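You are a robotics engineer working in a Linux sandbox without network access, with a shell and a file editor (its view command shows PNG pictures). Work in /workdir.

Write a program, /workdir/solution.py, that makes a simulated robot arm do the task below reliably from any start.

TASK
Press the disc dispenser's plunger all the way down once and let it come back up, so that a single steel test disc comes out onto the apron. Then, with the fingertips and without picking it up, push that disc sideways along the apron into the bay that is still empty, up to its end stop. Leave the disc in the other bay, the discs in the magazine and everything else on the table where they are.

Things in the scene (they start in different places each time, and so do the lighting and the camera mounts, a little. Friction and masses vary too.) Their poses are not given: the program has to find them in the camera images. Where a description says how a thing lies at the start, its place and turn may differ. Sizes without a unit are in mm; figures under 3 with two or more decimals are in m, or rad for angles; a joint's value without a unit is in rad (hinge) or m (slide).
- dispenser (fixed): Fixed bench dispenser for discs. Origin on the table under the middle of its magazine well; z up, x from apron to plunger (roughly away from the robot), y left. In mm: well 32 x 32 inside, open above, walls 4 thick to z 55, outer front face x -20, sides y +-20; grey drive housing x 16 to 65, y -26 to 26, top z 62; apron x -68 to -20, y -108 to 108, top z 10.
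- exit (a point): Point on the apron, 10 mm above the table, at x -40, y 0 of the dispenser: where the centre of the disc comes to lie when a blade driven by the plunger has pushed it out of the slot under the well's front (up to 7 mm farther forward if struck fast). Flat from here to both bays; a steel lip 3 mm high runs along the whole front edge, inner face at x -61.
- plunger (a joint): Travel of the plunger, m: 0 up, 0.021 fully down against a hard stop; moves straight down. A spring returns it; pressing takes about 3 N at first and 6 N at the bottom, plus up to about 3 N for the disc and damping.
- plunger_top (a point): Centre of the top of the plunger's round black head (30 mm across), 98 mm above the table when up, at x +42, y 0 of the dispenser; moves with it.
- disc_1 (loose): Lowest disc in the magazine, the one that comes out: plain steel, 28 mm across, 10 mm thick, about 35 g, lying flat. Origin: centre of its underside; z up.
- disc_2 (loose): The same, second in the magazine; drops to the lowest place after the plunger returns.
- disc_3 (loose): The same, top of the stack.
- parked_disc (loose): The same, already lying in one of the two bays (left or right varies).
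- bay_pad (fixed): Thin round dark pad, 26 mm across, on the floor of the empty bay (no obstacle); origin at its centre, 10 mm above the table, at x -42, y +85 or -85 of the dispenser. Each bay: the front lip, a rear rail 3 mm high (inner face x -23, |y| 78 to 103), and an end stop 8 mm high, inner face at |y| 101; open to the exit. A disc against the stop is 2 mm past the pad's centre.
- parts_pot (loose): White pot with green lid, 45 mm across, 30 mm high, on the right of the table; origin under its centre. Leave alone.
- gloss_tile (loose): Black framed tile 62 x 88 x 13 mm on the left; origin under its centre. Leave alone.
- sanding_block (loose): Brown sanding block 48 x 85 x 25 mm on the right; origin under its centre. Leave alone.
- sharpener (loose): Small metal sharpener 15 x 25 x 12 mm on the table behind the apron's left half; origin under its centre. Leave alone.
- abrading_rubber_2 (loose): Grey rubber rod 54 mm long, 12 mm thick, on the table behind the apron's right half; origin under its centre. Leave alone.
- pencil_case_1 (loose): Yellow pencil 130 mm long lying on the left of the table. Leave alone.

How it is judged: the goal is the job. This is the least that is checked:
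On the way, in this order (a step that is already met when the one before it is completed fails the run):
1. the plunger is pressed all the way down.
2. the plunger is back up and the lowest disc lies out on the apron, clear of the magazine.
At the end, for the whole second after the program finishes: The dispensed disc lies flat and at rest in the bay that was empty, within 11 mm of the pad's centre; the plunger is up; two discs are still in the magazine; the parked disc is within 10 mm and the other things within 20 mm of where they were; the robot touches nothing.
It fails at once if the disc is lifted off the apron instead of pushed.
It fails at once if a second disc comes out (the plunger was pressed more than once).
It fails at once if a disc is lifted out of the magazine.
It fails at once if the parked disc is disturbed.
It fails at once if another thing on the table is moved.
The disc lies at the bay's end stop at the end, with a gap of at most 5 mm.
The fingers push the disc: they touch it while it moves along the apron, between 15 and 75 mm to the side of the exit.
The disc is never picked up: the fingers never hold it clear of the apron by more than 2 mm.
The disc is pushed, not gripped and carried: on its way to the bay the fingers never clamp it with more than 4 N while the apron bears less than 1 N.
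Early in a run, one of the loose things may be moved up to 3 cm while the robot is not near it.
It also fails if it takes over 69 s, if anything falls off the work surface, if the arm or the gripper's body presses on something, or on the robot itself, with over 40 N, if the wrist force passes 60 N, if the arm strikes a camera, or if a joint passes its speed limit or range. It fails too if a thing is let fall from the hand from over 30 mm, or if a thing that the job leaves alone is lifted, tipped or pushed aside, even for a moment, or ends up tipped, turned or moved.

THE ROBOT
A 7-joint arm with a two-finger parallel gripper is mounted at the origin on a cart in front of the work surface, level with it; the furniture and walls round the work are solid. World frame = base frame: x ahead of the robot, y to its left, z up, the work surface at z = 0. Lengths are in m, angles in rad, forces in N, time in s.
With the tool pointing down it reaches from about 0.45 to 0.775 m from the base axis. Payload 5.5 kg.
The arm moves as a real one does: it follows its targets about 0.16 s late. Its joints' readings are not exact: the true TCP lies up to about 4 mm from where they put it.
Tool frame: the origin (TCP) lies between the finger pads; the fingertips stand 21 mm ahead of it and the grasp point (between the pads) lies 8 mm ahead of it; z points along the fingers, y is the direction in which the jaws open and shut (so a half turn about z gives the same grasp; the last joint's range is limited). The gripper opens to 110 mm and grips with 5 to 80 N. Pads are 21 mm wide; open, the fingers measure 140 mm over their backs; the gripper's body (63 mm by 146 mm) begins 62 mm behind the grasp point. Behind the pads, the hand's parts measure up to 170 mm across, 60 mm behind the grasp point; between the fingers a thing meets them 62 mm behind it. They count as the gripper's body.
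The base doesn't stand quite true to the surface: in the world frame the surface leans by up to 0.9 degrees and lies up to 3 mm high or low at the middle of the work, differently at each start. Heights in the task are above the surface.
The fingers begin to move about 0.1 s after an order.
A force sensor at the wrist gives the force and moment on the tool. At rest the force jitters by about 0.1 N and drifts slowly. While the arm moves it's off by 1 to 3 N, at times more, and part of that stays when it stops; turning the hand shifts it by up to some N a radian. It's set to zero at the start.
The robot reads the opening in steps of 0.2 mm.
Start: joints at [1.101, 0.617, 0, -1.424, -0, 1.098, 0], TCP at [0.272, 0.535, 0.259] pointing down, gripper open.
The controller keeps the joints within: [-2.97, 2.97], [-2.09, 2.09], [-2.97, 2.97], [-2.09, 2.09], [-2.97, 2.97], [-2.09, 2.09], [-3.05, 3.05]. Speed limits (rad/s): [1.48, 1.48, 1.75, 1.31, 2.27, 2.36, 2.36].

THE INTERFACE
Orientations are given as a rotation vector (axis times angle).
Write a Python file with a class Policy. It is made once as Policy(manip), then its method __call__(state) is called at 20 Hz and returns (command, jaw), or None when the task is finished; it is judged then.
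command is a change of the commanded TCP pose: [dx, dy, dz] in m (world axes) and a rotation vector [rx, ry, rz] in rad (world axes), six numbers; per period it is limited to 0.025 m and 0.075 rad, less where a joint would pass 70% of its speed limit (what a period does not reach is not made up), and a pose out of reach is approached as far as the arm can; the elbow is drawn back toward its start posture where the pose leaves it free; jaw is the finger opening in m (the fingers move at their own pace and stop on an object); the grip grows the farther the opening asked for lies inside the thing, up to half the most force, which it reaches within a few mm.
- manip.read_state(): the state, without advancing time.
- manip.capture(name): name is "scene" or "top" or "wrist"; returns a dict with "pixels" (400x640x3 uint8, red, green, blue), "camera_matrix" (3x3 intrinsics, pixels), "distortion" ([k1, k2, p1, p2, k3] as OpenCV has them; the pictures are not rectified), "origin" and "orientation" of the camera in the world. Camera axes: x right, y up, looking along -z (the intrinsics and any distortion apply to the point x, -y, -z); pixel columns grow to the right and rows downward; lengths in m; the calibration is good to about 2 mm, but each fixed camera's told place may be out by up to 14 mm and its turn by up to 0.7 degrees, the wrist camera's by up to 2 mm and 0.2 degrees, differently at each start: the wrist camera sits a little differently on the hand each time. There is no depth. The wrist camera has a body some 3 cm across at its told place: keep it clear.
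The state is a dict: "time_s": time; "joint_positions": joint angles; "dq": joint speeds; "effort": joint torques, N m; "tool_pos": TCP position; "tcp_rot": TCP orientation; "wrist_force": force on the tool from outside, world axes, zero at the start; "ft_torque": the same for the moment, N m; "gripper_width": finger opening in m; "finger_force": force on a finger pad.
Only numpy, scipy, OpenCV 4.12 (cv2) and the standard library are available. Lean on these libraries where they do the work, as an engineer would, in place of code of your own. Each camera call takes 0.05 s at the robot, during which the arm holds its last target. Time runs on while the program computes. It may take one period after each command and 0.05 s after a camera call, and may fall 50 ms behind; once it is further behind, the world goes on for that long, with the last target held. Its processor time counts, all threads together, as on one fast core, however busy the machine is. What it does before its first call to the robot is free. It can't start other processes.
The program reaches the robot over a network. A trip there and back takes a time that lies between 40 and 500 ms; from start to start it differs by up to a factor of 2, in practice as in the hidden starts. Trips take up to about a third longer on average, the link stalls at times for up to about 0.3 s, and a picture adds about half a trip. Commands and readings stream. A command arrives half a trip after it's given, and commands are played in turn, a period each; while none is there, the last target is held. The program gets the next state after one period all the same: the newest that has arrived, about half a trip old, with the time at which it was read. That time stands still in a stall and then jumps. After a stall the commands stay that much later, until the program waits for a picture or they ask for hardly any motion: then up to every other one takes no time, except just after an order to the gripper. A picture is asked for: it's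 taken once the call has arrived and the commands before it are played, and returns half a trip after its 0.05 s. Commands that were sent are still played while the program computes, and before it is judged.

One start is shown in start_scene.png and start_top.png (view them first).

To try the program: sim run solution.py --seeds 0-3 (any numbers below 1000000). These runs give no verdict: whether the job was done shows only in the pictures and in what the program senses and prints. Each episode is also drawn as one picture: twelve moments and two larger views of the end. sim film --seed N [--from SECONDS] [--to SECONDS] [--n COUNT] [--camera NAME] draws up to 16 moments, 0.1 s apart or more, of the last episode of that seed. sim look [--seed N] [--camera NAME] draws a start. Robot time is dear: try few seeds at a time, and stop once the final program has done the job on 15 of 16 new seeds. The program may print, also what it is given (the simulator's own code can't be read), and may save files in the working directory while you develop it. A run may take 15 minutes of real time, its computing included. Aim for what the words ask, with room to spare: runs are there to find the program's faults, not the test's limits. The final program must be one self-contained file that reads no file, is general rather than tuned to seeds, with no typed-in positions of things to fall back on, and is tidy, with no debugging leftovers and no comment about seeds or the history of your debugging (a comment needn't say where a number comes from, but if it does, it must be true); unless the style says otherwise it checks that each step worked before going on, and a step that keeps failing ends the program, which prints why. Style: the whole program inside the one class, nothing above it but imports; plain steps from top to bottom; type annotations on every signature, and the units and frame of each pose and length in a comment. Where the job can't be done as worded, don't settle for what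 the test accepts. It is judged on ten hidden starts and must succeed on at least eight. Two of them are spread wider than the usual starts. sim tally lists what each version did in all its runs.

View /workdir/start_scene.png

View /workdir/start_top.png

```bash
cd /workdir; ls -la; sim --help; sim run --help; sim look --help; sim film --help; nproc; python3 -c "import numpy,scipy,cv2;print(numpy.__version__,scipy.__version__,cv2.__version__)"
```

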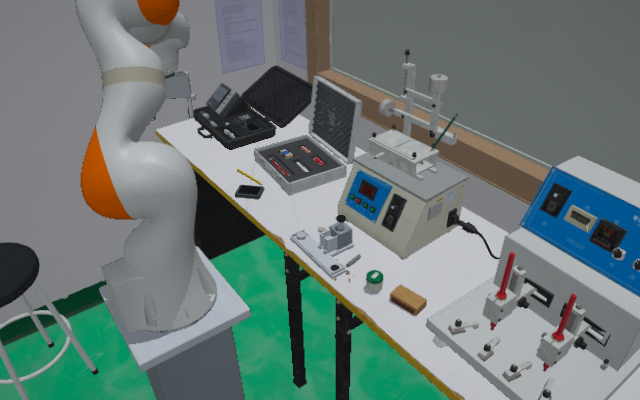

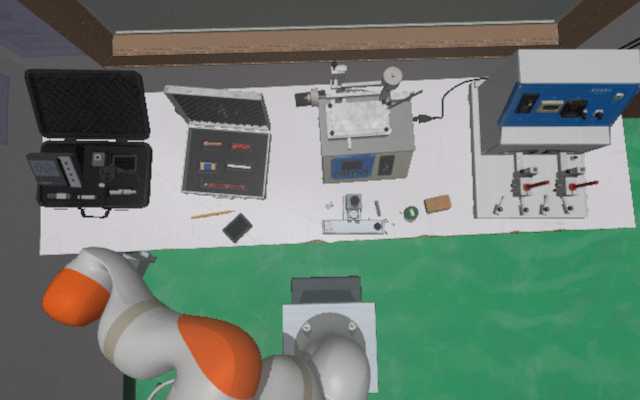

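```text
total 732
drwxr-xr-x  3 agent agent   4096 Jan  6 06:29 .
drwxr-xr-x 23 root  root    4096 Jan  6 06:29 ..
drwxr-xr-x  2 agent agent   4096 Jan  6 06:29 pics
-rw-r--r--  1 agent agent 348623 Jan  1  1970 start_scene.png
-rw-r--r--  1 agent agent 382527 Jan  1  1970 start_top.png
usage: sim [-h] {run,look,film,tally} ...

positional arguments:
  {run,look,film,tally}

options:
  -h, --help            show this help message and exit
usage: sim run [-h] [--seeds SEEDS] [--film] program

positional arguments:
  program

options:
  -h, --help     show this help message and exit
  --seeds SEEDS
  --film
usage: sim look [-h] [--seed SEED] [--camera CAMERA]

options:
  -h, --help       show this help message and exit
  --seed SEED
  --camera CAMERA
usage: sim film [-h] [--seed SEED] [--from START] [--to STOP] [--n N]
                [--camera CAMERA]

options:
  -h, --help       show this help message and exit
  --seed SEED
  --from START
  --to STOP
  --n N
  --camera CAMERA
4
2.3.5 1.16.1 4.12.0
```

```bash
cd /workdir; for s in 0 1 2 3 4 5; do sim look --seed $s --camera top; done; sim look --seed 0 --camera wrist; sim look --seed 0; ls -la pics; sim tally
```

```text
picture: /workdir/pics/look_1.png
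picture: /workdir/pics/look_2.png
picture: /workdir/pics/look_3.png
picture: /workdir/pics/look_4.png
picture: /workdir/pics/look_5.png
picture: /workdir/pics/look_6.png
picture: /workdir/pics/look_7.png
picture: /workdir/pics/look_8.png
total 2980
drwxr-xr-x 2 agent agent   4096 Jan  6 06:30 .
drwxr-xr-x 3 agent agent   4096 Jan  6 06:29 ..
-rw-r--r-- 1 agent agent 379549 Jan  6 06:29 look_1.png
-rw-r--r-- 1 agent agent 386456 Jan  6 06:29 look_2.png
-rw-r--r-- 1 agent agent 386374 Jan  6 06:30 look_3.png
-rw-r--r-- 1 agent agent 382051 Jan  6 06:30 look_4.png
-rw-r--r-- 1 agent agent 382839 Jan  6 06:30 look_5.png
-rw-r--r-- 1 agent agent 384188 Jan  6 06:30 look_6.png
-rw-r--r-- 1 agent agent 388435 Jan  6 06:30 look_7.png
-rw-r--r-- 1 agent agent 336902 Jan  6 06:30 look_8.png
no runs yet
```

```bash
cd /workdir; python3 -c "
import cv2,numpy as np
ims=[cv2.resize(cv2.imread(f'pics/look_{i}.png')[130:290,240:480],None,fx=3,fy=3,interpolation=cv2.INTER_CUBIC) for i in range(1,7)]
cv2.imwrite('m.png',np.vstack([np.hstack(ims[i:i+2]) for i in (0,2,4)]))"
```

View /workdir/m.png

View /workdir/pics/look_7.png

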